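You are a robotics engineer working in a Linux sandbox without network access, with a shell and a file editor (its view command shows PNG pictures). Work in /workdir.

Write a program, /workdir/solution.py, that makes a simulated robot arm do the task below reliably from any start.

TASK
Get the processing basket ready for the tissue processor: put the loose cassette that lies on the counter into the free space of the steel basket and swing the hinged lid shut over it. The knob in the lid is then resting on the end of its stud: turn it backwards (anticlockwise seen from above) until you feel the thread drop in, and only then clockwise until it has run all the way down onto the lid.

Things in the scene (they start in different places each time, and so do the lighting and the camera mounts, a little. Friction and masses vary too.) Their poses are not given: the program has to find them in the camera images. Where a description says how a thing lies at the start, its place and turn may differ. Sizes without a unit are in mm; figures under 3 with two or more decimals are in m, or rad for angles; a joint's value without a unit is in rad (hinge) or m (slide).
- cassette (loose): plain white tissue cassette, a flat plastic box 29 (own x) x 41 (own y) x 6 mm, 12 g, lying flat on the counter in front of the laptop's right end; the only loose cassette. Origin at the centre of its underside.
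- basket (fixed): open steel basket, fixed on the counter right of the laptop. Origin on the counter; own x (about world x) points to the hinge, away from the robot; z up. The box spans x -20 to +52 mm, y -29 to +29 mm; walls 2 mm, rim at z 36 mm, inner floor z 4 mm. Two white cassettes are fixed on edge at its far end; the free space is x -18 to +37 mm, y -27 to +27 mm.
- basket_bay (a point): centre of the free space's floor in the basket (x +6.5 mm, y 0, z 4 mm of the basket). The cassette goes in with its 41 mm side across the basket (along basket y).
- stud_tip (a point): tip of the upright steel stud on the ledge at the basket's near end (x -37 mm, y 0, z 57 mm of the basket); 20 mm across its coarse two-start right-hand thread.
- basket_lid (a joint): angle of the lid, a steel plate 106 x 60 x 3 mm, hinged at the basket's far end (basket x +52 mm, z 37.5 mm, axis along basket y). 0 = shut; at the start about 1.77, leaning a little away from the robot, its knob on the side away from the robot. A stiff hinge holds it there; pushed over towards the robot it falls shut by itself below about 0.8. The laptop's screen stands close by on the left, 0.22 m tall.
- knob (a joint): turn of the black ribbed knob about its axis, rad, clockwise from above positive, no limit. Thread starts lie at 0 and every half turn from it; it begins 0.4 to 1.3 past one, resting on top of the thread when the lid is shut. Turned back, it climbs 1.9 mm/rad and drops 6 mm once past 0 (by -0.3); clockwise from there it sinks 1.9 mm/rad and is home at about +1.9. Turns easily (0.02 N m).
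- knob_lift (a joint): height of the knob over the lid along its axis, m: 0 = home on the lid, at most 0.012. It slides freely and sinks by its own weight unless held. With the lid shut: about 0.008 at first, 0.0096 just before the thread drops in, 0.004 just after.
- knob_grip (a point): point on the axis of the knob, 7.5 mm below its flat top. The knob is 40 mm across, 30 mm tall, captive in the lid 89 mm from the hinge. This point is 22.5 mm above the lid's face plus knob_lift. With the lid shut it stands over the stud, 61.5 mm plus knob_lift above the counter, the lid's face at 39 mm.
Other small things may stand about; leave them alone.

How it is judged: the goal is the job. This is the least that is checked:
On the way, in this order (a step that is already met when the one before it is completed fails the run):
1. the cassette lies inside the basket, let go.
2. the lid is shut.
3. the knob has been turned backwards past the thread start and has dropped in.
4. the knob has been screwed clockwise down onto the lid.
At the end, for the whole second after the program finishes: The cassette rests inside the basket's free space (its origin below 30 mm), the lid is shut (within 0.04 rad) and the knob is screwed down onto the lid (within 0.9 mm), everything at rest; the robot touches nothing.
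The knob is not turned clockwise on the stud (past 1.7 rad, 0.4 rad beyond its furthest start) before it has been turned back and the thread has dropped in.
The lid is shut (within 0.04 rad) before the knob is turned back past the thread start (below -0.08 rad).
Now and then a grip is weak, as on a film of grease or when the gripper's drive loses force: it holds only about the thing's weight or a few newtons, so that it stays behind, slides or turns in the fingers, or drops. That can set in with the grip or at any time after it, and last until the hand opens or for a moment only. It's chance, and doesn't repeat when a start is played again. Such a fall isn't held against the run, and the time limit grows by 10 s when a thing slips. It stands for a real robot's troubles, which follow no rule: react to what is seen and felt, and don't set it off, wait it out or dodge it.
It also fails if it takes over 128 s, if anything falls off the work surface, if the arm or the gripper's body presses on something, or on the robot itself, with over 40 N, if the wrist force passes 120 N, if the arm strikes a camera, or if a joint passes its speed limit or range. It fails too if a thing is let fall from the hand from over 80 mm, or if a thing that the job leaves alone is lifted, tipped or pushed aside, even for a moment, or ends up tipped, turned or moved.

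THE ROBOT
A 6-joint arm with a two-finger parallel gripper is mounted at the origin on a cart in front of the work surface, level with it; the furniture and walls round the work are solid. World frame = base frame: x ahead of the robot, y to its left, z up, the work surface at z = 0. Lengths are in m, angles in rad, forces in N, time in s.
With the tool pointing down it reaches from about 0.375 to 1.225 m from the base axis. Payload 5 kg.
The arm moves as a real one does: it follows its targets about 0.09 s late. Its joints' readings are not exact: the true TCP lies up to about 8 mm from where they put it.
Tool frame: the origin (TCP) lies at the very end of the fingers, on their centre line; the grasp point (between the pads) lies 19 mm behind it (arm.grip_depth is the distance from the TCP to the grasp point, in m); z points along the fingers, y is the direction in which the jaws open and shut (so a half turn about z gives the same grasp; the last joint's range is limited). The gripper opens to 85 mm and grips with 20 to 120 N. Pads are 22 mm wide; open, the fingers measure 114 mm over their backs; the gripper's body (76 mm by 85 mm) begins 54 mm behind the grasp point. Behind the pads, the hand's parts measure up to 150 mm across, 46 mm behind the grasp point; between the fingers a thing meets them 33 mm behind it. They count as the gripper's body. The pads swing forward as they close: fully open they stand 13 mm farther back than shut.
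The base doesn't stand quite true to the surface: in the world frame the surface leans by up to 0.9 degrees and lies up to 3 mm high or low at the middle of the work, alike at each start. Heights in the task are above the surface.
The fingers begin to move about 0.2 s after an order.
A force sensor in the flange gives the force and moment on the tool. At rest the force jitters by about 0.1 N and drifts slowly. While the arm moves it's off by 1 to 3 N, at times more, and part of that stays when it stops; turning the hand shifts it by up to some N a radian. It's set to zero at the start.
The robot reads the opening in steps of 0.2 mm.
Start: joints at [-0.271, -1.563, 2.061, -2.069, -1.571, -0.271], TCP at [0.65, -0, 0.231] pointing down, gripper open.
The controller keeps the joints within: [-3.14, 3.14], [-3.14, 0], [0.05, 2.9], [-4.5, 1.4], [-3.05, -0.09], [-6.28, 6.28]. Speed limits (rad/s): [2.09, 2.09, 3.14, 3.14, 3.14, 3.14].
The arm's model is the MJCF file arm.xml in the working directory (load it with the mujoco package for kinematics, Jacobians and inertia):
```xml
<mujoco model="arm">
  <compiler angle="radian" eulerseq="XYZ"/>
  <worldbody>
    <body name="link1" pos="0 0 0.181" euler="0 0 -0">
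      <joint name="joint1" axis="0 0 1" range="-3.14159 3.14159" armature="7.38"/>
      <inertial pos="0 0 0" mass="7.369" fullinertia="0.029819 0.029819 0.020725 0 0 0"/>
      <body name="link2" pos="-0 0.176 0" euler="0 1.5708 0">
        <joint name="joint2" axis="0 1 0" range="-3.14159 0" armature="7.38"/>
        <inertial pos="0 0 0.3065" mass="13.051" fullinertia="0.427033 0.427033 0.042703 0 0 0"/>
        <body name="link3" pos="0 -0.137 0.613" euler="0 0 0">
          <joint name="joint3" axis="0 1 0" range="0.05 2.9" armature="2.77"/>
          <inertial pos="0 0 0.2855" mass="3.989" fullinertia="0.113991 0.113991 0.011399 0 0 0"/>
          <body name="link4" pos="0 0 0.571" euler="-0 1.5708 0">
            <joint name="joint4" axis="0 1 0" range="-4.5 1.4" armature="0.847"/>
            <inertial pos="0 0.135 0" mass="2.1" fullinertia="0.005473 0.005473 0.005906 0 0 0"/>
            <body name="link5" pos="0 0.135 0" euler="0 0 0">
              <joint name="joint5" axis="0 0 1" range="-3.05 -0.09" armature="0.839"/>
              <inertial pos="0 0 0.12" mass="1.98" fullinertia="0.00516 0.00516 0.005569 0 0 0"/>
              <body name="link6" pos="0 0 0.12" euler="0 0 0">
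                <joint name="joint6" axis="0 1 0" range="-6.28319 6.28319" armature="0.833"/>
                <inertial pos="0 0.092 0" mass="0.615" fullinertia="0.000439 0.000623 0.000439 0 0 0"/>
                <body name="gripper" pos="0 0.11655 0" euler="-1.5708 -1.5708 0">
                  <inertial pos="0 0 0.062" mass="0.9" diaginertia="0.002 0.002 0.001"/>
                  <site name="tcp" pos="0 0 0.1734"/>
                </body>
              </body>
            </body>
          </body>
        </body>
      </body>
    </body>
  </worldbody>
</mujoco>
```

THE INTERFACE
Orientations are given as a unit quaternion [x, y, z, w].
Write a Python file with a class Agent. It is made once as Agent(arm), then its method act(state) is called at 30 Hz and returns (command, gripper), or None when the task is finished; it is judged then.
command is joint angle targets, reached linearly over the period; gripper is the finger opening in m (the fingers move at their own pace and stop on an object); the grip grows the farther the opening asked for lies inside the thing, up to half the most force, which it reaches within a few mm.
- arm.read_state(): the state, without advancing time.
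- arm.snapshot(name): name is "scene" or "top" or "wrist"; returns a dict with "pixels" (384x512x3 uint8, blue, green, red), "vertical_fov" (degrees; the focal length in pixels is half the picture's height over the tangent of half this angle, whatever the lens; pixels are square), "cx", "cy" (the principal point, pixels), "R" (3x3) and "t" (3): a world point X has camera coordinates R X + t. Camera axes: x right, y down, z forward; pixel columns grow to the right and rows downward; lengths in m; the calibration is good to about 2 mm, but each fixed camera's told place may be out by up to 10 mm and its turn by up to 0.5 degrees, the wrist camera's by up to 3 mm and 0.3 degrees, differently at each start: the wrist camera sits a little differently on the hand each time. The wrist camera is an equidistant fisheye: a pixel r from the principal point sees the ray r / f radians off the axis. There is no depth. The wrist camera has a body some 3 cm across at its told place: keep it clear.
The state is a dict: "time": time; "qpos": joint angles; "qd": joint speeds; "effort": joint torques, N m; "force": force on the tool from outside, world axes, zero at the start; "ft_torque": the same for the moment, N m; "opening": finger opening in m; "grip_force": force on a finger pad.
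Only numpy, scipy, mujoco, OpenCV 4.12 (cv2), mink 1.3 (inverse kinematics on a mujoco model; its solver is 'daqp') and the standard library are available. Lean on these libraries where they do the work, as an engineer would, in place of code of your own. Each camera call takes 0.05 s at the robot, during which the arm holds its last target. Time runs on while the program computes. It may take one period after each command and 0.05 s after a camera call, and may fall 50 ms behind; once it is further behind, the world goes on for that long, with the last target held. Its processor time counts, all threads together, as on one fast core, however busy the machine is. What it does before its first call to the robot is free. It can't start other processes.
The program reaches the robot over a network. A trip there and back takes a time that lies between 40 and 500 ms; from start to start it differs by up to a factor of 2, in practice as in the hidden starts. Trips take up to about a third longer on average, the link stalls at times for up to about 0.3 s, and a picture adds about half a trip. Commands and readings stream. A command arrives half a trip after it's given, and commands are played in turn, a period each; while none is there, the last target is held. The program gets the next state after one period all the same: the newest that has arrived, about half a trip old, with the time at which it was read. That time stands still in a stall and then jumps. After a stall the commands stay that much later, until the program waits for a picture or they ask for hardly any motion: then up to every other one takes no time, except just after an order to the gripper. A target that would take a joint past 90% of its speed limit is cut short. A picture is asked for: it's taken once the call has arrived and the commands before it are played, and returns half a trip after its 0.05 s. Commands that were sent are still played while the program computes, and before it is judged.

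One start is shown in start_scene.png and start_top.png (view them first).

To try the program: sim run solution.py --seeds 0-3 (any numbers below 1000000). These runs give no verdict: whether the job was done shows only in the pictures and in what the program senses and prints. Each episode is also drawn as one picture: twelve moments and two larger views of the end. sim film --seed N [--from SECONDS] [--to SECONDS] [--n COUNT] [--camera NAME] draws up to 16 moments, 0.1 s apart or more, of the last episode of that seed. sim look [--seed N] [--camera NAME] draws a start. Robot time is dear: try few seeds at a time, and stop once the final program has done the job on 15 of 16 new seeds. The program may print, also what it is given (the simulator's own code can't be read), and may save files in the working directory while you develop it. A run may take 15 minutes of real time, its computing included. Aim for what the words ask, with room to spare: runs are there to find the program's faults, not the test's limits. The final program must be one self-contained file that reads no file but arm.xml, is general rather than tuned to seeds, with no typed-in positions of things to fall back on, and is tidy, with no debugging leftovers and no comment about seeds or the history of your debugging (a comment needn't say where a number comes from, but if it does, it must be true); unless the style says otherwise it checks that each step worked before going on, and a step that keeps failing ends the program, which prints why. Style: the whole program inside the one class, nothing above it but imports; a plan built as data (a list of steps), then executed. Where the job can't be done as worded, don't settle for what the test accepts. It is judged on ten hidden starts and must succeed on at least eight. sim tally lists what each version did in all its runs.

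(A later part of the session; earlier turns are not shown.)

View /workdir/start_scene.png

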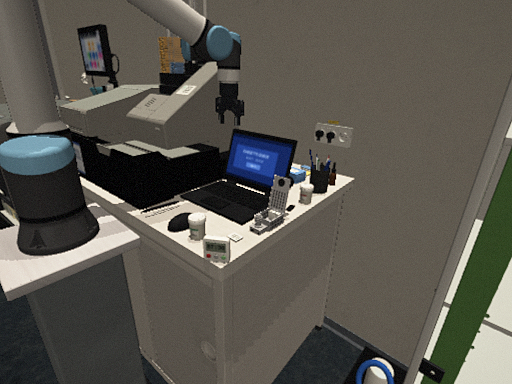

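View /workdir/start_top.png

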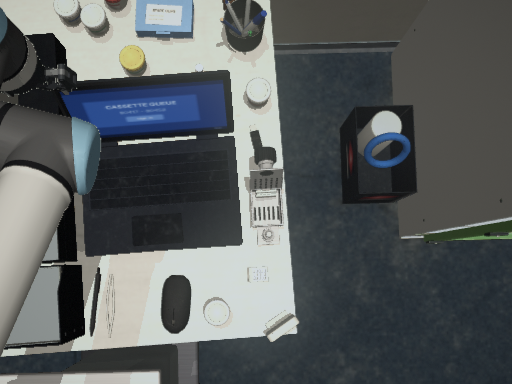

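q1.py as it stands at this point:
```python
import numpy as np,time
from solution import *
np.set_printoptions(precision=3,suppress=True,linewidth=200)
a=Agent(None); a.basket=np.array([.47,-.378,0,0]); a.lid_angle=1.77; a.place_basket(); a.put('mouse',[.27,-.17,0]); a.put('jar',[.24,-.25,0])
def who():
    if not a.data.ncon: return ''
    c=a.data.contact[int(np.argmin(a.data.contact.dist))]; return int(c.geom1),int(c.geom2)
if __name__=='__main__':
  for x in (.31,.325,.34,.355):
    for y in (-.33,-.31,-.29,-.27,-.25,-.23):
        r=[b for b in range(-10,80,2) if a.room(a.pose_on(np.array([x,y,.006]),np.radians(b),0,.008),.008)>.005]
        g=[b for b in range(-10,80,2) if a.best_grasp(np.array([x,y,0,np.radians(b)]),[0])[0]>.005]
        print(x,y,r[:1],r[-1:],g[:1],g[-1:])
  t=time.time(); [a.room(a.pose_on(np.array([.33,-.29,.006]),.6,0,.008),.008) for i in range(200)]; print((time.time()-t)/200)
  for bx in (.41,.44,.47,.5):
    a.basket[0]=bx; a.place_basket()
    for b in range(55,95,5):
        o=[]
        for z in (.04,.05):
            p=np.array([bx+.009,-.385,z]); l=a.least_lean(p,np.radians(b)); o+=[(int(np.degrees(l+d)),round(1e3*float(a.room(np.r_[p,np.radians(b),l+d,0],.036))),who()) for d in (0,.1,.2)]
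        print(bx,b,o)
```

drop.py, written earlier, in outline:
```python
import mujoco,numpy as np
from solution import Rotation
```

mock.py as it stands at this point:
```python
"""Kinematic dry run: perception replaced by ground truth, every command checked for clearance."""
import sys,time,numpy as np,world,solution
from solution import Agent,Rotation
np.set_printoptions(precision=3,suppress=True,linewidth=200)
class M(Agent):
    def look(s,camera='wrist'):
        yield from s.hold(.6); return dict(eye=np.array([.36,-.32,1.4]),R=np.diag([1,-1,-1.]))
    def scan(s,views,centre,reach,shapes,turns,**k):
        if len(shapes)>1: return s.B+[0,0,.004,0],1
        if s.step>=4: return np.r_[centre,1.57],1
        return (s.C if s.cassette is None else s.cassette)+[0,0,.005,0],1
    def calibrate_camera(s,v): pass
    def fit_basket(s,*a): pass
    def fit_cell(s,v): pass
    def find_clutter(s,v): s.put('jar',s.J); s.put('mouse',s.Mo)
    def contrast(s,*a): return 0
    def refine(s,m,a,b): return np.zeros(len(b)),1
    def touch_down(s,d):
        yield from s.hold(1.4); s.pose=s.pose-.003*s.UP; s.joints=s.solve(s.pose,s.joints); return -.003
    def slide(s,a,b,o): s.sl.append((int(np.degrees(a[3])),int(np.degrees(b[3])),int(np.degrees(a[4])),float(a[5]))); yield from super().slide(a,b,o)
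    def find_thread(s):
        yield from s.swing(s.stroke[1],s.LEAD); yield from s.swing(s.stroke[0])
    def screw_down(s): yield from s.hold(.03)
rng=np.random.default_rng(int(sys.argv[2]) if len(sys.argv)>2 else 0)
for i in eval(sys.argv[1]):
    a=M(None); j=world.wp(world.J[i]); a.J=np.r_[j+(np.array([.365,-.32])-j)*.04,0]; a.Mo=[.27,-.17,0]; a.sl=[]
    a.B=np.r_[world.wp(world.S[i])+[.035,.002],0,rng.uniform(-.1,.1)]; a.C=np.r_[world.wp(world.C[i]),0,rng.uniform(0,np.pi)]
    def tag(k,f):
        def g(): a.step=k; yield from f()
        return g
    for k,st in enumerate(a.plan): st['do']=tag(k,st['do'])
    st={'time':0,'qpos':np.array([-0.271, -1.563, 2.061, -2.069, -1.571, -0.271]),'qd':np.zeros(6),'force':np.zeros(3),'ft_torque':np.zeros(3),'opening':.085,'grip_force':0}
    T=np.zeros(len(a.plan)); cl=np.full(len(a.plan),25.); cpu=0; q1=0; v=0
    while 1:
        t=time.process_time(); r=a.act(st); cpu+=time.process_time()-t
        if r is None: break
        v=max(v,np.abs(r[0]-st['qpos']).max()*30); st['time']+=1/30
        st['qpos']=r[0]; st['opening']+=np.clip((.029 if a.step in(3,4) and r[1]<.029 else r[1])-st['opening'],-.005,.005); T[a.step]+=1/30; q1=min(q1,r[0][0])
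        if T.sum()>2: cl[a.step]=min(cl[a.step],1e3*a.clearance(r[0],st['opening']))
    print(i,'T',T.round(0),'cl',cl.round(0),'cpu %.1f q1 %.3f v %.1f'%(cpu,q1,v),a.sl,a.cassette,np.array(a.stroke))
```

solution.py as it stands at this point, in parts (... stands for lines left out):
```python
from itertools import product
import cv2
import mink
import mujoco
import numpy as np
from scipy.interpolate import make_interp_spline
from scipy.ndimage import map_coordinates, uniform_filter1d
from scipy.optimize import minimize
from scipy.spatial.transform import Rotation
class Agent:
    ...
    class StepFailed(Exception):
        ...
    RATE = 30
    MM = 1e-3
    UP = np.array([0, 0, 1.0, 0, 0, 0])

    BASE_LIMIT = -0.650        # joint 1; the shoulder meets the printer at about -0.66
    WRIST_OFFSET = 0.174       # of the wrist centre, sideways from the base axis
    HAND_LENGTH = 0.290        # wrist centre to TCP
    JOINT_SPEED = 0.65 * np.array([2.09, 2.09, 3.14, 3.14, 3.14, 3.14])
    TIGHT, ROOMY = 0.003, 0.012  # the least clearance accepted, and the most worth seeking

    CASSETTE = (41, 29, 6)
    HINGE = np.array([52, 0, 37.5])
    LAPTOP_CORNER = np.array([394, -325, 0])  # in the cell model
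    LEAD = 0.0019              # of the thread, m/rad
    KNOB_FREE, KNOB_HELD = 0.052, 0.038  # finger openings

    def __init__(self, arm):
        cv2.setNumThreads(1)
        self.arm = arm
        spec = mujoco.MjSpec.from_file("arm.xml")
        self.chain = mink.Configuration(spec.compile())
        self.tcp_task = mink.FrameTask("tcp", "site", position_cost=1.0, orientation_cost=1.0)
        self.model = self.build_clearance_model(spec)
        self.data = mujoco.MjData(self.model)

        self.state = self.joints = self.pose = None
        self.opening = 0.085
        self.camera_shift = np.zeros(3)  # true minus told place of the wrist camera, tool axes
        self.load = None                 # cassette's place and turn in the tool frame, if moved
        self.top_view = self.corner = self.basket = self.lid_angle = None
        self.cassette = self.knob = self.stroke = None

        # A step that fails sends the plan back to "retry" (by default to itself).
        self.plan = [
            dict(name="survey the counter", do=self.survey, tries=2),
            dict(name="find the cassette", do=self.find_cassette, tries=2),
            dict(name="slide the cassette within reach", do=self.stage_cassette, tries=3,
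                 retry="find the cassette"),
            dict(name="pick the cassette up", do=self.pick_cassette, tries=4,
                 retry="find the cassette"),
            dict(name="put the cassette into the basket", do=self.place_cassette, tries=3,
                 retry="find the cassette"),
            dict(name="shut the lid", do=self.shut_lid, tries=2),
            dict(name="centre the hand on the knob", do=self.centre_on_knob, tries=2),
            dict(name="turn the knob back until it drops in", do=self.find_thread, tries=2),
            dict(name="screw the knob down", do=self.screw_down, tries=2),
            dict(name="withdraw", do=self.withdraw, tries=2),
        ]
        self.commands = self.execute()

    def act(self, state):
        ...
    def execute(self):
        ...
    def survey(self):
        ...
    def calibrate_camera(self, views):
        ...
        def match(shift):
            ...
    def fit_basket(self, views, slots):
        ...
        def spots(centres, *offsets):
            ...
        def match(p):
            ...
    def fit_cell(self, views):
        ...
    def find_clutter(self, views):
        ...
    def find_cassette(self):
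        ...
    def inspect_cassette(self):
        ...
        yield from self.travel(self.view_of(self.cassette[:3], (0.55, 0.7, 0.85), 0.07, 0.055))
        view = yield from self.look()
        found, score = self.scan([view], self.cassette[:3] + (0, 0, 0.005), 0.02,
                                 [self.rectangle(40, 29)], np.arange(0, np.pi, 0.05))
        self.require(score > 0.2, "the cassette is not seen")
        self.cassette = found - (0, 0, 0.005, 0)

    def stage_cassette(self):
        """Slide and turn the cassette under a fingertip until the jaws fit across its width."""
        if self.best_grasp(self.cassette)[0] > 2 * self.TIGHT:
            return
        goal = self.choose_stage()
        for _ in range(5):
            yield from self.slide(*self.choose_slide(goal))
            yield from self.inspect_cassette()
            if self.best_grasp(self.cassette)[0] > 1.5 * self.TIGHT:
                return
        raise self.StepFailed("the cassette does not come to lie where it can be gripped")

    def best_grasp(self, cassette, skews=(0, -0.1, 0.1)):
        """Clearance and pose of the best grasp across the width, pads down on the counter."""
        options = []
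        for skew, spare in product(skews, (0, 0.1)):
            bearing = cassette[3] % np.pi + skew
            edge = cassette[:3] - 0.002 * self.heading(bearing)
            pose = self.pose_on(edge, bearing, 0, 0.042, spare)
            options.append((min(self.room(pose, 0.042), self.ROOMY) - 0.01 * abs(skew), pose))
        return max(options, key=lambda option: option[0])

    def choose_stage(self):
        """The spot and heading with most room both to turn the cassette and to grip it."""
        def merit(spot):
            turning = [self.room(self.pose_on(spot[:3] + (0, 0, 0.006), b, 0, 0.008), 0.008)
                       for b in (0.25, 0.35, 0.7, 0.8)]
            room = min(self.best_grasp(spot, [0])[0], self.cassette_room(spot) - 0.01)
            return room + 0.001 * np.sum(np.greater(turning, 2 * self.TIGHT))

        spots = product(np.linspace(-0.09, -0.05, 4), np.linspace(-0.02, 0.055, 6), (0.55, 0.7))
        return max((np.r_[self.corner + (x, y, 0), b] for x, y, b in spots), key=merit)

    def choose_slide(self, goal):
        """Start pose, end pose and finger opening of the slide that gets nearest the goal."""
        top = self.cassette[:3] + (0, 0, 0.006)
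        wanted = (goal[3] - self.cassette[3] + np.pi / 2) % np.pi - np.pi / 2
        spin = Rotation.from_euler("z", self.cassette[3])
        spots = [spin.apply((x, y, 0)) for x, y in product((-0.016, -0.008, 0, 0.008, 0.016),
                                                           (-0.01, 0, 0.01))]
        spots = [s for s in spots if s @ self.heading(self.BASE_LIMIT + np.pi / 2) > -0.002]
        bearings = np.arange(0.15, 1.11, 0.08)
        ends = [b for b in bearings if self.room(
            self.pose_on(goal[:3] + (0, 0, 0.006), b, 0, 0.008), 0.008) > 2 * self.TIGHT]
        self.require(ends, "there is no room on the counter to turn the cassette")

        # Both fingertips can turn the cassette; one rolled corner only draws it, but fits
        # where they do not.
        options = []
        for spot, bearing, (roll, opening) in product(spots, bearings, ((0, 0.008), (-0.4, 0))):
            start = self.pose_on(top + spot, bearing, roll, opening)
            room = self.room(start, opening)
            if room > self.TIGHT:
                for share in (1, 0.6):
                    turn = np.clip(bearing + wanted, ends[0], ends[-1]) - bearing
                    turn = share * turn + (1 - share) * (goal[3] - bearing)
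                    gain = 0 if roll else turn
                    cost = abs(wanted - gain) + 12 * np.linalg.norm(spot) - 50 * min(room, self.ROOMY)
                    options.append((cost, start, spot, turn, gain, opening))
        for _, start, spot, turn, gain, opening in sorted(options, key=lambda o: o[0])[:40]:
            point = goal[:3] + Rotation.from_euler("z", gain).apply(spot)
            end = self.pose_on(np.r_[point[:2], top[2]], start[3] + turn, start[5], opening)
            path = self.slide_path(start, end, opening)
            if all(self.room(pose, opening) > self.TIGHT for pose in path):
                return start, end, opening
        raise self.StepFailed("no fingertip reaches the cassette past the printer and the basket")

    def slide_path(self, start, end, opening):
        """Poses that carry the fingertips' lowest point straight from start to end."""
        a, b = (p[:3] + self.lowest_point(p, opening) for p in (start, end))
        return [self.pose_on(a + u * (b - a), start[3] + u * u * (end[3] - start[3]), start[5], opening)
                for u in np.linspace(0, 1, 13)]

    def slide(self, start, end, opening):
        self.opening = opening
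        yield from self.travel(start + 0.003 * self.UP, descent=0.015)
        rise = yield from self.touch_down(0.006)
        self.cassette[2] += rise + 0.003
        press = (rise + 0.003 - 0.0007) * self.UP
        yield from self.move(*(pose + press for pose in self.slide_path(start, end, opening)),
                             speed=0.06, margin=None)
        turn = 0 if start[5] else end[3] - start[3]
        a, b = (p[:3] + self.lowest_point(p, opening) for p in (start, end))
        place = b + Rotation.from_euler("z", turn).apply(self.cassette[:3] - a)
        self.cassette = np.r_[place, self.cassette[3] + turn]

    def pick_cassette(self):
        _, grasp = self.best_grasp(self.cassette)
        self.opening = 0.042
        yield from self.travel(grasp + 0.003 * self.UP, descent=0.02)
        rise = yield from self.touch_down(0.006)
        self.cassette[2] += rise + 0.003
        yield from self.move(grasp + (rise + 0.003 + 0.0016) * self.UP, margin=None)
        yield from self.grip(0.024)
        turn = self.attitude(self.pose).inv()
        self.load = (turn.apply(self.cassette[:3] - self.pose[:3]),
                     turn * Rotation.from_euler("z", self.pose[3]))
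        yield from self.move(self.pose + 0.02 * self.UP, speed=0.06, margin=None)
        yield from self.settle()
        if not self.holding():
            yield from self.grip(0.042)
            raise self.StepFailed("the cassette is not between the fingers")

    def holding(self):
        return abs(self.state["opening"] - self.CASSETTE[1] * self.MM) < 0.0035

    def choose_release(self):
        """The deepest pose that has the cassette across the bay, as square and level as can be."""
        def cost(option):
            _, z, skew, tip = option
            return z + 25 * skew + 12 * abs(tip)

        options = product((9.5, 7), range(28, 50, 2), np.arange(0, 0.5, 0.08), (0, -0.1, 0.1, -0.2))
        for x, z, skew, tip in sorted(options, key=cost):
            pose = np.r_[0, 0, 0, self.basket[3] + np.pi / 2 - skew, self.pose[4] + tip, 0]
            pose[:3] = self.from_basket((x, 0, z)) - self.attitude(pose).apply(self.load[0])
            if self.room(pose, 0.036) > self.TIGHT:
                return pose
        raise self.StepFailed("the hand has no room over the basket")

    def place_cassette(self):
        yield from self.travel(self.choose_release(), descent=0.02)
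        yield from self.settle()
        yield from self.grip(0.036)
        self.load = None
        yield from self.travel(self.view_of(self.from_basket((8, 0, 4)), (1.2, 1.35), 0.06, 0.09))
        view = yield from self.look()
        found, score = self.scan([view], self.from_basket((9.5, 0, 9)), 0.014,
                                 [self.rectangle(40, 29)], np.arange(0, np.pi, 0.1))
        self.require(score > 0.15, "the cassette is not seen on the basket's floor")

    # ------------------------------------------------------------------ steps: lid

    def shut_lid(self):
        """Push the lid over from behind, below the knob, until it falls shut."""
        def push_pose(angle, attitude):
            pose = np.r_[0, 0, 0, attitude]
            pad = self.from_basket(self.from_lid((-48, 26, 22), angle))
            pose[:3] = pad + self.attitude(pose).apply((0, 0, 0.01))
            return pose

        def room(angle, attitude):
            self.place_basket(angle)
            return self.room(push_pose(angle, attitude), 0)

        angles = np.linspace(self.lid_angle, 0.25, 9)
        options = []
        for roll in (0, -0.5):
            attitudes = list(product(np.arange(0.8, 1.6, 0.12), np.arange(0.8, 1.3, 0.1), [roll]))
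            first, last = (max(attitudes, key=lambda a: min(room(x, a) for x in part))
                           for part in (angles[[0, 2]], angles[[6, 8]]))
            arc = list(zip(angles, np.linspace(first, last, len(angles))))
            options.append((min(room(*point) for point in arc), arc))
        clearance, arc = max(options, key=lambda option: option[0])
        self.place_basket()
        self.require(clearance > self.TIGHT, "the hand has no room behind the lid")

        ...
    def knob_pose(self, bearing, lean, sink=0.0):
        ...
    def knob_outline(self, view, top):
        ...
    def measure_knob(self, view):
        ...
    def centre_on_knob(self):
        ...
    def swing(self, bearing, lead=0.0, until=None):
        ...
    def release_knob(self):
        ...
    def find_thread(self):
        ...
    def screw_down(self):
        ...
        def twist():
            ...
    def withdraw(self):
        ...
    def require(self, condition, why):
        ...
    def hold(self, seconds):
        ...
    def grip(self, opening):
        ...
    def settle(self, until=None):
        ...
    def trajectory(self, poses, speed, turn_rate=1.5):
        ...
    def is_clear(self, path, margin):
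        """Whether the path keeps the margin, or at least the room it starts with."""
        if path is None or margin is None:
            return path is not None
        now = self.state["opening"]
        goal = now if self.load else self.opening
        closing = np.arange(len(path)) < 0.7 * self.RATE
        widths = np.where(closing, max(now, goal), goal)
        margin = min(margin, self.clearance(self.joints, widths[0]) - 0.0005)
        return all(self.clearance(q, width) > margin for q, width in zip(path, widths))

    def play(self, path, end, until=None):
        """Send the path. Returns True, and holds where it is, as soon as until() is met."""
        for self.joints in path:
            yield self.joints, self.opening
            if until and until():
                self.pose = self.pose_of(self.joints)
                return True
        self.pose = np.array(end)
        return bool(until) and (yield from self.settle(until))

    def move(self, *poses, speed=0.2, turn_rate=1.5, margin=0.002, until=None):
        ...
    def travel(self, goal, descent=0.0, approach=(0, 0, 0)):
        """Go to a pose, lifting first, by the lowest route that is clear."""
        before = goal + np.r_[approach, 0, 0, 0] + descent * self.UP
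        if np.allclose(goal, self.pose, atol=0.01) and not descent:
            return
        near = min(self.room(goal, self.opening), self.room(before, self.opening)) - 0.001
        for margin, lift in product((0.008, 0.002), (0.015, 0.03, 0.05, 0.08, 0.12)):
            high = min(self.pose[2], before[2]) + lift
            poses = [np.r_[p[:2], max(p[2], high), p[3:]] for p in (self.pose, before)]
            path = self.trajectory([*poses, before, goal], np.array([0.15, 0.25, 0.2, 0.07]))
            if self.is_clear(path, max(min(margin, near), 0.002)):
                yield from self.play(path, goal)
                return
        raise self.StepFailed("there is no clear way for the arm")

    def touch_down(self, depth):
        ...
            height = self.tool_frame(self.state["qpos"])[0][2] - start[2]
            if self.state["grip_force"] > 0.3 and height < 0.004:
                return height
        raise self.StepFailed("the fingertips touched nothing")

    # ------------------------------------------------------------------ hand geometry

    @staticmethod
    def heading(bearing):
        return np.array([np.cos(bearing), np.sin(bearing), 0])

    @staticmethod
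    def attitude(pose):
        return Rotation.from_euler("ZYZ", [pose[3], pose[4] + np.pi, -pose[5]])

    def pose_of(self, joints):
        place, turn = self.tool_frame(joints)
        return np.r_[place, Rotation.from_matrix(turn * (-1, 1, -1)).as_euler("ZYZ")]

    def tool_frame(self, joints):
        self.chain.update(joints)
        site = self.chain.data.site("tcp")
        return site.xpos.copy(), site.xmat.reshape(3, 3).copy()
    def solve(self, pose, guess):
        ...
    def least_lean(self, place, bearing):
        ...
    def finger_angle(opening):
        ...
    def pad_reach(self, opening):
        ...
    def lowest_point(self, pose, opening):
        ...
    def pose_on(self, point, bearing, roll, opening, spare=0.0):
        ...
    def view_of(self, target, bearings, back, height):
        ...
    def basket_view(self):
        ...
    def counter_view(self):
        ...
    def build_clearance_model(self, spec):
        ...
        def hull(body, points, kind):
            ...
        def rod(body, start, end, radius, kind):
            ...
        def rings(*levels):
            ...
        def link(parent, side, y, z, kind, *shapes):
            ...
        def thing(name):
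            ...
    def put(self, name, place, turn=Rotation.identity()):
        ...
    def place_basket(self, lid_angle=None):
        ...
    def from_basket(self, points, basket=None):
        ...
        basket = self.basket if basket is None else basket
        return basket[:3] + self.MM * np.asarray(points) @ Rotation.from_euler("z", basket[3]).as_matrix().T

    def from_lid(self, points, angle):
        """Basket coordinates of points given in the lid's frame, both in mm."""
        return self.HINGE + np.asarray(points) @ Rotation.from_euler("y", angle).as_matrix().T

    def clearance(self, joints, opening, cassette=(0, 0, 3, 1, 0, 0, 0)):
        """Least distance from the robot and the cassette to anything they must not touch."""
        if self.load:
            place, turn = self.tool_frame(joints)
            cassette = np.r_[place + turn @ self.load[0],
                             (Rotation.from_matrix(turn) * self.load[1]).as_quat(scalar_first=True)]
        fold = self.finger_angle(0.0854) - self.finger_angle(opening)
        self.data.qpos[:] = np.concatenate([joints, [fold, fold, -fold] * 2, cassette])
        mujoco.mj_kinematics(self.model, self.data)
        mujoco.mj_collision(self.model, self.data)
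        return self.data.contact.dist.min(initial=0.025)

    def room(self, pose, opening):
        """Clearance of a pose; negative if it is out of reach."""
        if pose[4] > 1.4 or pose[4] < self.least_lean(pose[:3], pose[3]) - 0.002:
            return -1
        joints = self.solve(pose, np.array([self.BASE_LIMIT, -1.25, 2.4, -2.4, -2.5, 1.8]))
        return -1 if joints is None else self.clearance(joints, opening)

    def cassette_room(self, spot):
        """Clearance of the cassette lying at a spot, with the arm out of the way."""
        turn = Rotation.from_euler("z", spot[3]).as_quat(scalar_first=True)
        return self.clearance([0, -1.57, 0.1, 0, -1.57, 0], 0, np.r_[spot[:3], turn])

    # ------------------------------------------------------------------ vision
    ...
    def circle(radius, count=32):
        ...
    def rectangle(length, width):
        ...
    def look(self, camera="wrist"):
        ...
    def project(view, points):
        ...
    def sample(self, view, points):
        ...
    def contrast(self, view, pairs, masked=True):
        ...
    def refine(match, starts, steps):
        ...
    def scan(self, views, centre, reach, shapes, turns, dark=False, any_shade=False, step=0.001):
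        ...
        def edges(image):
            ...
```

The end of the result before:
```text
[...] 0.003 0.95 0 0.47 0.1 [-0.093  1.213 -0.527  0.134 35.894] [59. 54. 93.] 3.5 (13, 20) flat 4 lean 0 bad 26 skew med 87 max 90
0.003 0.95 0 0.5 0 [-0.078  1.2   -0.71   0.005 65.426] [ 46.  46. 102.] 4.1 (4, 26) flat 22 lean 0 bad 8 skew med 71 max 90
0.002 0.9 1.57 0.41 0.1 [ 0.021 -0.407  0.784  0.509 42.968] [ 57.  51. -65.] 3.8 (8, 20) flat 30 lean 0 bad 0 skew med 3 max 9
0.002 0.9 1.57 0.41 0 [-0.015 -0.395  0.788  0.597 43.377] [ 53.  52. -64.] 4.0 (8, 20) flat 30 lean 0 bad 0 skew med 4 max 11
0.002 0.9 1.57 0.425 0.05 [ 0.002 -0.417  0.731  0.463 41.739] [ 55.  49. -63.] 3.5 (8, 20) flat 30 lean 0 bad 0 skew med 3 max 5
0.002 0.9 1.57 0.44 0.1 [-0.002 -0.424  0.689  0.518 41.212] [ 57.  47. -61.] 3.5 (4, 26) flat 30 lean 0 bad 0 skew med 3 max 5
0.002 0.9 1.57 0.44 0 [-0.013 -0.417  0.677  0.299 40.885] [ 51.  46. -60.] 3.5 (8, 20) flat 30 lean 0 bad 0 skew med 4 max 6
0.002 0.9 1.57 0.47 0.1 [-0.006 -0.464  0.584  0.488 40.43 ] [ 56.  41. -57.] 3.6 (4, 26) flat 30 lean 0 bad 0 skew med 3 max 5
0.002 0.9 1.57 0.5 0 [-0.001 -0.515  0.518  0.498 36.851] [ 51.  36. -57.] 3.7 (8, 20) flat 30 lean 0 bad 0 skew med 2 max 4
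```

```bash
cd /workdir; cat > q3.py <<'E'
from q1 import *; import sys; from drop import drop
corners=np.array([(*p,z) for p in a.rectangle(41,29) for z in (0,6)])
for off,gl,dl,skew,bank,tip,u,yy,z in eval(sys.argv[1]):
    op=.037 if dl<1 else .052
    g=np.array([0,0,0,0,gl,0]); g[:3]=np.array([off-.002,0,.0006])-a.lowest_point(g,.029); T=a.attitude(g).inv(); a.load=(T.apply(-g[:3]),T*Rotation.from_euler('z',dl))
    R=Rotation.from_euler('ZYX',[np.pi/2-skew,tip,bank]); c=R.apply(corners); lo,hi=c.min(0),c.max(0)
    H=R*a.load[1].inv(); e=Rotation.from_matrix(H.as_matrix()*(-1,1,-1)).as_euler('ZYZ')
    p=np.r_[a.from_basket(((-14-lo[0])*(1-u)+u*(34-hi[0]),yy-hi[1],z-lo[2]))-H.apply(a.load[0]),e]
    print(off,gl,dl,skew,bank,tip,u,yy,z,drop(a,p,op,20))
E
python q3.py "product([0,.005],[.8],[1.57],[0],[-.4],[.6,.8,.9],[.5],[23.5],[36,44,52])" > a1 & python q3.py "product([.002],[.8],[1.57],[0],[-.3,-.5],[.6,.8,.9],[.5],[19],[40,48,56])" > a2 & python q3.py "product([.013],[.8],[0],[-.1,.15],[.2,.5,.7],[-.2,.2],[0],[23.5],[34,44])" > a3; wait; cat a1 a2 a3
```

```text
0 0.8 1.57 0 -0.4 0.6 0.5 23.5 36 flat 20 lean 0 bad 0 skew med 5 max 15
0 0.8 1.57 0 -0.4 0.6 0.5 23.5 44 flat 20 lean 0 bad 0 skew med 1 max 4
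0 0.8 1.57 0 -0.4 0.6 0.5 23.5 52 flat 20 lean 0 bad 0 skew med 1 max 4
0 0.8 1.57 0 -0.4 0.8 0.5 23.5 36 flat 20 lean 0 bad 0 skew med 4 max 13
0 0.8 1.57 0 -0.4 0.8 0.5 23.5 44 flat 20 lean 0 bad 0 skew med 3 max 12
0 0.8 1.57 0 -0.4 0.8 0.5 23.5 52 flat 20 lean 0 bad 0 skew med 7 max 17
0 0.8 1.57 0 -0.4 0.9 0.5 23.5 36 flat 19 lean 0 bad 1 skew med 7 max 48
0 0.8 1.57 0 -0.4 0.9 0.5 23.5 44 flat 20 lean 0 bad 0 skew med 4 max 14
0 0.8 1.57 0 -0.4 0.9 0.5 23.5 52 flat 20 lean 0 bad 0 skew med 9 max 20
0.005 0.8 1.57 0 -0.4 0.6 0.5 23.5 36 flat 20 lean 0 bad 0 skew med 3 max 9
0.005 0.8 1.57 0 -0.4 0.6 0.5 23.5 44 flat 20 lean 0 bad 0 skew med 2 max 6
0.005 0.8 1.57 0 -0.4 0.6 0.5 23.5 52 flat 20 lean 0 bad 0 skew med 3 max 6
0.005 0.8 1.57 0 -0.4 0.8 0.5 23.5 36 flat 20 lean 0 bad 0 skew med 3 max 7
0.005 0.8 1.57 0 -0.4 0.8 0.5 23.5 44 flat 20 lean 0 bad 0 skew med 2 max 9
0.005 0.8 1.57 0 -0.4 0.8 0.5 23.5 52 flat 20 lean 0 bad 0 skew med 4 max 7
0.005 0.8 1.57 0 -0.4 0.9 0.5 23.5 36 flat 19 lean 1 bad 0 skew med 2 max 12
0.005 0.8 1.57 0 -0.4 0.9 0.5 23.5 44 flat 20 lean 0 bad 0 skew med 2 max 8
0.005 0.8 1.57 0 -0.4 0.9 0.5 23.5 52 flat 19 lean 1 bad 0 skew med 2 max 11
0.002 0.8 1.57 0 -0.3 0.6 0.5 19 40 flat 20 lean 0 bad 0 skew med 5 max 9
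0.002 0.8 1.57 0 -0.3 0.6 0.5 19 48 flat 20 lean 0 bad 0 skew med 7 max 13
0.002 0.8 1.57 0 -0.3 0.6 0.5 19 56 flat 20 lean 0 bad 0 skew med 10 max 13
0.002 0.8 1.57 0 -0.3 0.8 0.5 19 40 flat 20 lean 0 bad 0 skew med 5 max 13
0.002 0.8 1.57 0 -0.3 0.8 0.5 19 48 flat 20 lean 0 bad 0 skew med 6 max 15
0.002 0.8 1.57 0 -0.3 0.8 0.5 19 56 flat 19 lean 0 bad 1 skew med 8 max 41
0.002 0.8 1.57 0 -0.3 0.9 0.5 19 40 flat 19 lean 1 bad 0 skew med 6 max 39
0.002 0.8 1.57 0 -0.3 0.9 0.5 19 48 flat 16 lean 0 bad 4 skew med 7 max 54
0.002 0.8 1.57 0 -0.3 0.9 0.5 19 56 flat 12 lean 0 bad 8 skew med 12 max 56
0.002 0.8 1.57 0 -0.5 0.6 0.5 19 40 flat 20 lean 0 bad 0 skew med 7 max 9
0.002 0.8 1.57 0 -0.5 0.6 0.5 19 48 flat 20 lean 0 bad 0 skew med 5 max 8
0.002 0.8 1.57 0 -0.5 0.6 0.5 19 56 flat 20 lean 0 bad 0 skew med 3 max 8
0.002 0.8 1.57 0 -0.5 0.8 0.5 19 40 flat 18 lean 0 bad 2 skew med 5 max 67
0.002 0.8 1.57 0 -0.5 0.8 0.5 19 48 flat 20 lean 0 bad 0 skew med 2 max 10
0.002 0.8 1.57 0 -0.5 0.8 0.5 19 56 flat 14 lean 0 bad 6 skew med 5 max 56
0.002 0.8 1.57 0 -0.5 0.9 0.5 19 40 flat 12 lean 2 bad 6 skew med 3 max 62
0.002 0.8 1.57 0 -0.5 0.9 0.5 19 48 flat 13 lean 1 bad 6 skew med 4 max 58
0.002 0.8 1.57 0 -0.5 0.9 0.5 19 56 flat 9 lean 0 bad 11 skew med 52 max 61
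0.013 0.8 0 -0.1 0.2 -0.2 0 23.5 34 flat 20 lean 0 bad 0 skew med 6 max 7
0.013 0.8 0 -0.1 0.2 -0.2 0 23.5 44 flat 20 lean 0 bad 0 skew med 6 max 7
0.013 0.8 0 -0.1 0.2 0.2 0 23.5 34 flat 20 lean 0 bad 0 skew med 5 max 6
0.013 0.8 0 -0.1 0.2 0.2 0 23.5 44 flat 20 lean 0 bad 0 skew med 5 max 6
0.013 0.8 0 -0.1 0.5 -0.2 0 23.5 34 flat 20 lean 0 bad 0 skew med 10 max 13
0.013 0.8 0 -0.1 0.5 -0.2 0 23.5 44 flat 20 lean 0 bad 0 skew med 10 max 16
0.013 0.8 0 -0.1 0.5 0.2 0 23.5 34 flat 20 lean 0 bad 0 skew med 3 max 7
0.013 0.8 0 -0.1 0.5 0.2 0 23.5 44 flat 20 lean 0 bad 0 skew med 3 max 8
0.013 0.8 0 -0.1 0.7 -0.2 0 23.5 34 flat 20 lean 0 bad 0 skew med 3 max 8
0.013 0.8 0 -0.1 0.7 -0.2 0 23.5 44 flat 20 lean 0 bad 0 skew med 3 max 7
0.013 0.8 0 -0.1 0.7 0.2 0 23.5 34 flat 20 lean 0 bad 0 skew med 2 max 7
0.013 0.8 0 -0.1 0.7 0.2 0 23.5 44 flat 20 lean 0 bad 0 skew med 4 max 11
0.013 0.8 0 0.15 0.2 -0.2 0 23.5 34 flat 20 lean 0 bad 0 skew med 8 max 9
0.013 0.8 0 0.15 0.2 -0.2 0 23.5 44 flat 20 lean 0 bad 0 skew med 8 max 9
0.013 0.8 0 0.15 0.2 0.2 0 23.5 34 flat 20 lean 0 bad 0 skew med 9 max 9
0.013 0.8 0 0.15 0.2 0.2 0 23.5 44 flat 20 lean 0 bad 0 skew med 9 max 9
0.013 0.8 0 0.15 0.5 -0.2 0 23.5 34 flat 20 lean 0 bad 0 skew med 1 max 5
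0.013 0.8 0 0.15 0.5 -0.2 0 23.5 44 flat 20 lean 0 bad 0 skew med 1 max 6
0.013 0.8 0 0.15 0.5 0.2 0 23.5 34 flat 20 lean 0 bad 0 skew med 9 max 14
0.013 0.8 0 0.15 0.5 0.2 0 23.5 44 flat 20 lean 0 bad 0 skew med 8 max 16
0.013 0.8 0 0.15 0.7 -0.2 0 23.5 34 flat 20 lean 0 bad 0 skew med 1 max 5
0.013 0.8 0 0.15 0.7 -0.2 0 23.5 44 flat 20 lean 0 bad 0 skew med 2 max 9
0.013 0.8 0 0.15 0.7 0.2 0 23.5 34 flat 19 lean 1 bad 0 skew med 2 max 13
0.013 0.8 0 0.15 0.7 0.2 0 23.5 44 flat 17 lean 3 bad 0 skew med 1 max 13
```

```bash
cd /workdir; cat > ed.py <<'E'
import re
class Ed:
    def __init__(s,f='solution.py'): s.f=f; s.t=open(f).read()
    def sub(s,a,b):
        assert s.t.count(a)==1,(s.t.count(a),a); s.t=s.t.replace(a,b)
    def span(s,a,b,new):
        i=s.t.index(a); j=s.t.index(b,i); s.t=s.t[:i]+new+s.t[j:]
    def save(s): open(s.f,'w').write(s.t)
E
cat > p.py <<'E'
from ed import *
e=Ed()
e.sub('''    CASSETTE = (41, 29, 6)
''','''    # Ways to pinch the cassette, the gentler first: the width between the pads, the turn from
    # the hand's bearing to the cassette's length, how far off its middle the pads bite, and the
    # bank (about its length) and tip (about its width) from which it lands flat when let go.
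    PINCHES = (dict(width=0.029, turn=0, bite=0.011, bank=(-0.1, 0.55), tip=(-0.22, 0.22)),
               dict(width=0.041, turn=np.pi / 2, bite=0.0, bank=(-0.55, -0.25), tip=(0.45, 0.82)))
    PINCH_SLACK, RELEASE_SLACK = 0.012, 0.008  # finger opening beyond the width
''')
e.sub("self.cassette = self.knob = self.stroke = None","self.cassette = self.pinch = self.knob = self.stroke = None")
e.span("    def stage_cassette(self):","    def slide_path(",'''    def stage_cassette(self):
        """Slide and turn the cassette under the fingertips until the jaws can pinch it."""
        for self.pinch in self.PINCHES:
            if self.choose_release(lean=0.8) is not None:
                break
        else:
            raise self.StepFailed("the hand has no room over the basket")
        stage = self.choose_stage()
        for _ in range(6):
            if self.best_grasp(self.cassette)[0] > 1.5 * self.TIGHT:
                return
            yield from self.slide(*self.choose_slide(*stage))
            yield from self.inspect_cassette()
        raise self.StepFailed("the cassette does not come to lie where it can be pinched")

    def grasp_pose(self, place, bearing, spare=0.0):
        edge = place + self.pinch["bite"] * self.heading(bearing)
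        return self.pose_on(edge, bearing, 0, self.pinch["width"] + self.PINCH_SLACK, spare)

    def best_grasp(self, cassette, skews=(0, -0.07, 0.07)):
        """Clearance and pose of the best pinch, with the pads down on the counter."""
        options = []
        for skew, spare in product(skews, (0.08, 0)):
            pose = self.grasp_pose(cassette[:3], (cassette[3] - self.pinch["turn"]) % np.pi + skew, spare)
            room = self.room(pose, self.pinch["width"] + self.PINCH_SLACK) if pose[4] < 1 else -1
            options.append((min(room, 3 * self.TIGHT) - 0.01 * abs(skew), pose))
        return max(options, key=lambda option: option[0])

    def choose_stage(self):
        """The roomiest spot on the counter, and the bearings for pressing and pinching there."""
        bearings = np.arange(0.08, 1.05, 0.06)
        stages = []
        for x, y in product((-0.075, -0.062, -0.05), np.linspace(0.015, 0.095, 5)):
            spot = self.corner + (x, y, 0)
            if min(self.cassette_room(np.r_[spot, turn]) for turn in range(3)) > 0.015:
                presses = [b for b in bearings if self.room(
                    self.pose_on(spot + (0, 0, 0.006), b, 0, 0.008), 0.008) > 2 * self.TIGHT]
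                pinches = [b for b in presses if self.best_grasp(
                    np.r_[spot, b + self.pinch["turn"]], [0])[0] > 2.3 * self.TIGHT]
                if pinches:
                    stages.append((spot, np.array(presses), np.array(pinches)))
        self.require(stages, "there is no room on the counter to pinch the cassette")
        return max(stages, key=lambda stage: len(stage[1]) + len(stage[2]))

    def choose_slide(self, stage, presses, pinches):
        """Start pose, end pose and finger opening of the slide that leaves least still to turn."""
        def turn_left(turn):
            off = self.cassette[3] + turn - self.pinch["turn"] - np.median(pinches)
            off = abs((off + np.pi / 2) % np.pi - np.pi / 2)
            return 0.2 * off + max(0, off - np.ptp(pinches) / 2)

        top = self.cassette[:3] + (0, 0, 0.006)
        spots = Rotation.from_euler("z", self.cassette[3]).apply(
            list(product((-0.016, -0.008, 0, 0.008, 0.016), (-0.01, 0, 0.01), [0])))
        spots = spots[spots @ self.heading(self.BASE_LIMIT + np.pi / 2) > -0.002]

        # Both fingertips can turn the cassette; one rolled corner only draws it, but fits
        # where they do not.
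        options = []
        for spot, bearing, (roll, opening) in product(spots, np.arange(0.08, 1.15, 0.06),
                                                      ((0, 0.008), (-0.4, 0))):
            start = self.pose_on(top + spot, bearing, roll, opening)
            room = self.room(start, opening)
            if room > self.TIGHT:
                ends = [np.median(presses)] if roll else sorted(
                    presses, key=lambda end: turn_left(end - bearing))[:3]
                for end in ends:
                    turn = 0 if roll else end - bearing
                    cost = turn_left(turn) + 12 * np.linalg.norm(spot) - 50 * min(room, 0.009)
                    options.append((cost - 0.2 * roll, start, spot, end, turn, opening))
        for _, start, spot, bearing, turn, opening in sorted(options, key=lambda o: o[0])[:150]:
            point = stage + Rotation.from_euler("z", turn).apply(spot)
            end = self.pose_on(np.r_[point[:2], top[2]], bearing, start[5], opening)
            if all(self.room(pose, opening) > self.TIGHT for pose in self.slide_path(start, end, opening)):
                return start, end, opening
        raise self.StepFailed("no fingertip reaches the cassette past the printer and the basket")

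''')
e.span("    def pick_cassette(self):","        yield from self.travel(self.view_of(self.from_basket((8",'''    def pick_cassette(self):
        _, grasp = self.best_grasp(self.cassette)
        self.opening = self.pinch["width"] + self.PINCH_SLACK
        yield from self.travel(grasp + 0.003 * self.UP, descent=0.02)
        rise = yield from self.touch_down(0.006)
        self.cassette[2] += rise + 0.003
        yield from self.move(grasp + (rise + 0.003 + 0.0006 + self.pad_dip(grasp[4])) * self.UP,
                             margin=None)
        yield from self.grip(self.pinch["width"] - 0.005)
        yield from self.move(self.pose + 0.02 * self.UP, speed=0.06, margin=None)
        yield from self.settle()
        if not self.holding():
            yield from self.grip(self.pinch["width"] + self.PINCH_SLACK)
            raise self.StepFailed("the cassette is not between the fingers")
        self.load = self.in_hand(grasp[4])

    def holding(self):
        return abs(self.state["opening"] - self.pinch["width"]) < 0.0035

    def pad_dip(self, lean):
        """How far the pads swing down as they close on the cassette."""
        width = self.pinch["width"]
        return (self.pad_reach(width) - self.pad_reach(width + self.PINCH_SLACK)) * np.cos(lean)

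    def in_hand(self, lean):
        """The cassette's place and turn in the tool frame once pinched at this lean."""
        pose = np.array([0, 0, 0, 0, lean, 0])
        place = self.lowest_point(pose, self.pinch["width"]) - (self.pinch["bite"], 0, 0.0006)
        to_tool = self.attitude(pose).inv()
        return to_tool.apply(place), to_tool * Rotation.from_euler("z", self.pinch["turn"])

    def choose_release(self, lean):
        """The pose that holds the cassette lowest, squarest and most level in the bay, or None."""
        load = self.in_hand(lean)
        corners = list(product((-20.5, 20.5), (-14.5, 14.5), (0, 6)))
        low, high = np.transpose([(-0.15, 0.25), self.pinch["bank"], self.pinch["tip"], (0, 1), (20, 48)])

        def rate(shares):
            skew, bank, tip, along, height = low + np.clip(shares, 0, 1) * (high - low)
            turn = Rotation.from_euler("ZYX", [np.pi / 2 - skew, tip, bank])
            least, most = turn.apply(corners).min(axis=0), turn.apply(corners).max(axis=0)
            place = (np.interp(along, (0, 1), (-14 - least[0], 34 - most[0])),
                     23.5 - most[1], height - least[2])
            hand = Rotation.from_euler("z", self.basket[3]) * turn * load[1].inv()
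            pose = self.as_pose(self.from_basket(place) - hand.apply(load[0]), hand.as_matrix())
            room = self.room(pose, self.pinch["width"] + self.RELEASE_SLACK, load)
            cost = height + 40 * abs(skew) + 20 * (abs(bank) + abs(tip)) + 10 * abs(along - 0.5)
            return -cost / 500 - 20 * max(0, 1.3 * self.TIGHT - room), pose, room

        thirds = (0.2, 0.5, 0.8)
        best, _ = self.refine(lambda shares: rate(shares)[0],
                              product((0.2, 0.5), thirds, thirds, (0.1, 0.5), (0.6, 0.9)), [0.1] * 5)
        _, pose, room = rate(best)
        return pose if room > self.TIGHT else None

    def place_cassette(self):
        release = self.choose_release(self.pose[4])
        if release is None:
            yield from self.move(self.pose - 0.019 * self.UP, speed=0.04, margin=None)
        else:
            yield from self.travel(release, descent=0.015)
        yield from self.hold(0.2)
        yield from self.grip(self.pinch["width"] + self.RELEASE_SLACK)
        self.load = None
        self.require(release is not None, "the hand has no room over the basket")
''')
e.sub("self.pose = self.pose_of(self.joints)","self.pose = self.as_pose(*self.tool_frame(self.joints))")
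e.sub('''    def pose_of(self, joints):
        place, turn = self.tool_frame(joints)
''','''    @staticmethod
    def as_pose(place, turn):
''')
e.span("    def clearance(self","        fold =",'''    def clearance(self, joints, opening, load=None, cassette=(0, 0, 3, 1, 0, 0, 0)):
        """Least distance from the robot and the cassette to anything they must not touch."""
        if load:
            place, turn = self.tool_frame(joints)
            cassette = np.r_[place + turn @ load[0],
                             (Rotation.from_matrix(turn) * load[1]).as_quat(scalar_first=True)]
''')
e.span("    def room(self","    def cassette_room",'''    def room(self, pose, opening, load=None):
        """Clearance of a pose; negative if it is out of reach."""
        shortfall = self.least_lean(pose[:3], pose[3]) - pose[4]
        if pose[4] > 1.4 or shortfall > 0.002:
            return -0.03 - 0.1 * max(shortfall, 0)
        joints = self.solve(pose, np.array([self.BASE_LIMIT, -1.25, 2.4, -2.4, -2.5, 1.8]))
        return -1 if joints is None else self.clearance(joints, opening, load)

''')
e.sub("0, np.r_[spot[:3], turn])","0, cassette=np.r_[spot[:3], turn])")
e.sub("self.clearance(self.joints, widths[0])","self.clearance(self.joints, widths[0], self.load)")
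e.sub("self.clearance(q, width)","self.clearance(q, width, self.load)")
e.sub("near = min(self.room(goal, self.opening), self.room(before, self.opening)) - 0.001","width = self.state[\"opening\"] if self.load else self.opening\n        near = min(self.room(pose, width, self.load) for pose in (goal, before)) - 0.001")
e.save()
E
python p.py; sed -i 's/a.sl,a.cassette,/a.sl,a.pinch["width"],a.B[[0,3]],/' mock.py; cat > mk4.sh <<'E'
for k in 0 1 2 3; do OMP_NUM_THREADS=1 python mock.py "range($k*10,$k*10+10)" $((k+${1:-0})) > a$k 2>&1 & done; wait; cat a0 a1 a2 a3 | grep -v -e ^Done -e ^Trying
E
bash mk4.sh
```

```text
Giving up: could not slide the cassette within reach: the hand has no room over the basket
0 T [5. 7. 0. 0. 0. 0. 0. 0. 0. 0.] cl [25. 25. 25. 25. 25. 25. 25. 25. 25. 25.] cpu 0.1 q1 -0.636 v 1.5 [] 0.041 [0.48  0.027] None
Giving up: could not slide the cassette within reach: the hand has no room over the basket
1 T [5. 7. 0. 0. 0. 0. 0. 0. 0. 0.] cl [25. 19. 25. 25. 25. 25. 25. 25. 25. 25.] cpu 0.1 q1 -0.639 v 1.6 [] 0.041 [ 0.467 -0.092] None
Giving up: could not slide the cassette within reach: the hand has no room over the basket
2 T [5. 7. 0. 0. 0. 0. 0. 0. 0. 0.] cl [25. 25. 25. 25. 25. 25. 25. 25. 25. 25.] cpu 0.1 q1 -0.636 v 1.7 [] 0.041 [0.455 0.063] None
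Giving up: could not slide the cassette within reach: the hand has no room over the basket
3 T [5. 7. 0. 0. 0. 0. 0. 0. 0. 0.] cl [25. 25. 25. 25. 25. 25. 25. 25. 25. 25.] cpu 0.1 q1 -0.636 v 1.8 [] 0.041 [0.441 0.021] None
Giving up: could not slide the cassette within reach: the hand has no room over the basket
4 T [5. 7. 0. 0. 0. 0. 0. 0. 0. 0.] cl [25. 25. 25. 25. 25. 25. 25. 25. 25. 25.] cpu 0.1 q1 -0.636 v 1.4 [] 0.041 [0.501 0.009] None
Giving up: could not slide the cassette within reach: the hand has no room over the basket
5 T [5. 7. 0. 0. 0. 0. 0. 0. 0. 0.] cl [25. 25. 25. 25. 25. 25. 25. 25. 25. 25.] cpu 0.1 q1 -0.636 v 1.4 [] 0.041 [0.495 0.063] None
Giving up: could not slide the cassette within reach: the hand has no room over the basket
6 T [5. 7. 0. 0. 0. 0. 0. 0. 0. 0.] cl [25. 25. 25. 25. 25. 25. 25. 25. 25. 25.] cpu 0.1 q1 -0.636 v 1.6 [] 0.041 [0.476 0.071] None
Giving up: could not slide the cassette within reach: the hand has no room over the basket
7 T [5. 7. 0. 0. 0. 0. 0. 0. 0. 0.] cl [25. 25. 25. 25. 25. 25. 25. 25. 25. 25.] cpu 0.1 q1 -0.637 v 1.6 [] 0.041 [0.473 0.046] None
Giving up: could not slide the cassette within reach: the hand has no room over the basket
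8 T [5. 7. 0. 0. 0. 0. 0. 0. 0. 0.] cl [25. 25. 25. 25. 25. 25. 25. 25. 25. 25.] cpu 0.1 q1 -0.636 v 1.8 [] 0.041 [0.419 0.073] None
Giving up: could not slide the cassette within reach: the hand has no room over the basket
9 T [5. 7. 0. 0. 0. 0. 0. 0. 0. 0.] cl [25. 13. 25. 25. 25. 25. 25. 25. 25. 25.] cpu 0.1 q1 -0.638 v 1.4 [] 0.041 [ 0.492 -0.04 ] None
Giving up: could not slide the cassette within reach: the hand has no room over the basket
10 T [5. 7. 0. 0. 0. 0. 0. 0. 0. 0.] cl [25. 25. 25. 25. 25. 25. 25. 25. 25. 25.] cpu 0.1 q1 -0.636 v 1.4 [] 0.041 [0.504 0.002] None
Giving up: could not slide the cassette within reach: the hand has no room over the basket
11 T [5. 7. 0. 0. 0. 0. 0. 0. 0. 0.] cl [25. 25. 25. 25. 25. 25. 25. 25. 25. 25.] cpu 0.1 q1 -0.636 v 1.7 [] 0.041 [ 0.443 -0.071] None
Giving up: could not slide the cassette within reach: the hand has no room over the basket
12 T [5. 7. 0. 0. 0. 0. 0. 0. 0. 0.] cl [25. 25. 25. 25. 25. 25. 25. 25. 25. 25.] cpu 0.1 q1 -0.636 v 1.8 [] 0.041 [ 0.422 -0.038] None
Giving up: could not slide the cassette within reach: the hand has no room over the basket
13 T [5. 7. 0. 0. 0. 0. 0. 0. 0. 0.] cl [25. 17. 25. 25. 25. 25. 25. 25. 25. 25.] cpu 0.1 q1 -0.638 v 1.5 [] 0.041 [0.495 0.066] None
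Giving up: could not slide the cassette within reach: the hand has no room over the basket
14 T [5. 7. 0. 0. 0. 0. 0. 0. 0. 0.] cl [25. 25. 25. 25. 25. 25. 25. 25. 25. 25.] cpu 0.1 q1 -0.636 v 1.4 [] 0.041 [0.494 0.01 ] None
Giving up: could not slide the cassette within reach: the hand has no room over the basket
15 T [5. 7. 0. 0. 0. 0. 0. 0. 0. 0.] cl [25. 25. 25. 25. 25. 25. 25. 25. 25. 25.] cpu 0.1 q1 -0.636 v 1.5 [] 0.041 [0.495 0.051] None
Giving up: could not slide the cassette within reach: the hand has no room over the basket
16 T [5. 7. 0. 0. 0. 0. 0. 0. 0. 0.] cl [25. 25. 25. 25. 25. 25. 25. 25. 25. 25.] cpu 0.1 q1 -0.638 v 1.6 [] 0.041 [ 0.476 -0.034] None
Giving up: could not slide the cassette within reach: the hand has no room over the basket
17 T [5. 7. 0. 0. 0. 0. 0. 0. 0. 0.] cl [25. 25. 25. 25. 25. 25. 25. 25. 25. 25.] cpu 0.1 q1 -0.638 v 1.4 [] 0.041 [ 0.492 -0.039] None
Giving up: could not slide the cassette within reach: the hand has no room over the basket
18 T [5. 7. 0. 0. 0. 0. 0. 0. 0. 0.] cl [25. 25. 25. 25. 25. 25. 25. 25. 25. 25.] cpu 0.1 q1 -0.637 v 1.6 [] 0.041 [ 0.464 -0.073] None
Giving up: could not slide the cassette within reach: the hand has no room over the basket
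19 T [5. 7. 0. 0. 0. 0. 0. 0. 0. 0.] cl [25. 22. 25. 25. 25. 25. 25. 25. 25. 25.] cpu 0.1 q1 -0.636 v 1.6 [] 0.041 [ 0.471 -0.059] None
Giving up: could not slide the cassette within reach: the hand has no room over the basket
20 T [5. 7. 0. 0. 0. 0. 0. 0. 0. 0.] cl [25. 25. 25. 25. 25. 25. 25. 25. 25. 25.] cpu 0.1 q1 -0.637 v 1.7 [] 0.041 [ 0.452 -0.048] None
Giving up: could not slide the cassette within reach: the hand has no room over the basket
21 T [5. 7. 0. 0. 0. 0. 0. 0. 0. 0.] cl [25. 25. 25. 25. 25. 25. 25. 25. 25. 25.] cpu 0.1 q1 -0.636 v 1.4 [] 0.041 [0.488 0.063] None
Giving up: could not slide the cassette within reach: the hand has no room over the basket
22 T [5. 7. 0. 0. 0. 0. 0. 0. 0. 0.] cl [25. 25. 25. 25. 25. 25. 25. 25. 25. 25.] cpu 0.1 q1 -0.636 v 1.7 [] 0.041 [0.458 0.02 ] None
Giving up: could not slide the cassette within reach: the hand has no room over the basket
23 T [5. 7. 0. 0. 0. 0. 0. 0. 0. 0.] cl [25. 20. 25. 25. 25. 25. 25. 25. 25. 25.] cpu 0.1 q1 -0.637 v 1.4 [] 0.041 [ 0.485 -0.062] None
Giving up: could not slide the cassette within reach: the hand has no room over the basket
24 T [5. 7. 0. 0. 0. 0. 0. 0. 0. 0.] cl [25. 25. 25. 25. 25. 25. 25. 25. 25. 25.] cpu 0.1 q1 -0.637 v 1.6 [] 0.041 [ 0.458 -0.045] None
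Giving up: could not slide the cassette within reach: the hand has no room over the basket
25 T [5. 7. 0. 0. 0. 0. 0. 0. 0. 0.] cl [25. 25. 25. 25. 25. 25. 25. 25. 25. 25.] cpu 0.1 q1 -0.638 v 1.8 [] 0.041 [0.446 0.012] None
Giving up: could not slide the cassette within reach: the hand has no room over the basket
26 T [5. 7. 0. 0. 0. 0. 0. 0. 0. 0.] cl [25. 25. 25. 25. 25. 25. 25. 25. 25. 25.] cpu 0.1 q1 -0.638 v 1.9 [] 0.041 [ 0.404 -0.013] None
Giving up: could not slide the cassette within reach: the hand has no room over the basket
27 T [5. 7. 0. 0. 0. 0. 0. 0. 0. 0.] cl [25. 19. 25. 25. 25. 25. 25. 25. 25. 25.] cpu 0.1 q1 -0.638 v 1.4 [] 0.041 [ 0.488 -0.015] None
Giving up: could not slide the cassette within reach: the hand has no room over the basket
28 T [5. 7. 0. 0. 0. 0. 0. 0. 0. 0.] cl [25. 25. 25. 25. 25. 25. 25. 25. 25. 25.] cpu 0.1 q1 -0.636 v 1.4 [] 0.041 [0.494 0.093] None
Giving up: could not slide the cassette within reach: the hand has no room over the basket
29 T [5. 7. 0. 0. 0. 0. 0. 0. 0. 0.] cl [25. 25. 25. 25. 25. 25. 25. 25. 25. 25.] cpu 0.1 q1 -0.636 v 1.7 [] 0.041 [ 0.44  -0.022] None
Giving up: could not slide the cassette within reach: the hand has no room over the basket
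30 T [5. 7. 0. 0. 0. 0. 0. 0. 0. 0.] cl [25. 25. 25. 25. 25. 25. 25. 25. 25. 25.] cpu 0.1 q1 -0.638 v 1.4 [] 0.041 [ 0.483 -0.083] None
Giving up: could not slide the cassette within reach: the hand has no room over the basket
31 T [5. 7. 0. 0. 0. 0. 0. 0. 0. 0.] cl [25. 15. 25. 25. 25. 25. 25. 25. 25. 25.] cpu 0.1 q1 -0.638 v 1.4 [] 0.041 [0.497 0.06 ] None
Giving up: could not slide the cassette within reach: the hand has no room over the basket
32 T [5. 7. 0. 0. 0. 0. 0. 0. 0. 0.] cl [25. 25. 25. 25. 25. 25. 25. 25. 25. 25.] cpu 0.1 q1 -0.636 v 1.7 [] 0.041 [ 0.446 -0.081] None
Giving up: could not slide the cassette within reach: the hand has no room over the basket
33 T [5. 7. 0. 0. 0. 0. 0. 0. 0. 0.] cl [25. 25. 25. 25. 25. 25. 25. 25. 25. 25.] cpu 0.1 q1 -0.636 v 1.6 [] 0.041 [ 0.462 -0.004] None
Giving up: could not slide the cassette within reach: the hand has no room over the basket
34 T [5. 7. 0. 0. 0. 0. 0. 0. 0. 0.] cl [25. 25. 25. 25. 25. 25. 25. 25. 25. 25.] cpu 0.1 q1 -0.636 v 1.8 [] 0.041 [0.432 0.047] None
Giving up: could not slide the cassette within reach: the hand has no room over the basket
35 T [5. 7. 0. 0. 0. 0. 0. 0. 0. 0.] cl [25. 25. 25. 25. 25. 25. 25. 25. 25. 25.] cpu 0.1 q1 -0.636 v 1.7 [] 0.041 [ 0.461 -0.022] None
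Giving up: could not slide the cassette within reach: the hand has no room over the basket
36 T [5. 7. 0. 0. 0. 0. 0. 0. 0. 0.] cl [25. 25. 25. 25. 25. 25. 25. 25. 25. 25.] cpu 0.1 q1 -0.637 v 1.7 [] 0.041 [ 0.446 -0.014] None
Giving up: could not slide the cassette within reach: the hand has no room over the basket
37 T [5. 7. 0. 0. 0. 0. 0. 0. 0. 0.] cl [25. 16. 25. 25. 25. 25. 25. 25. 25. 25.] cpu 0.1 q1 -0.638 v 1.5 [] 0.041 [0.483 0.048] None
Giving up: could not slide the cassette within reach: the hand has no room over the basket
38 T [5. 7. 0. 0. 0. 0. 0. 0. 0. 0.] cl [25. 25. 25. 25. 25. 25. 25. 25. 25. 25.] cpu 0.1 q1 -0.636 v 1.6 [] 0.041 [ 0.467 -0.043] None
Giving up: could not slide the cassette within reach: the hand has no room over the basket
39 T [5. 7. 0. 0. 0. 0. 0. 0. 0. 0.] cl [25. 25. 25. 25. 25. 25. 25. 25. 25. 25.] cpu 0.1 q1 -0.637 v 1.6 [] 0.041 [0.476 0.039] None
```

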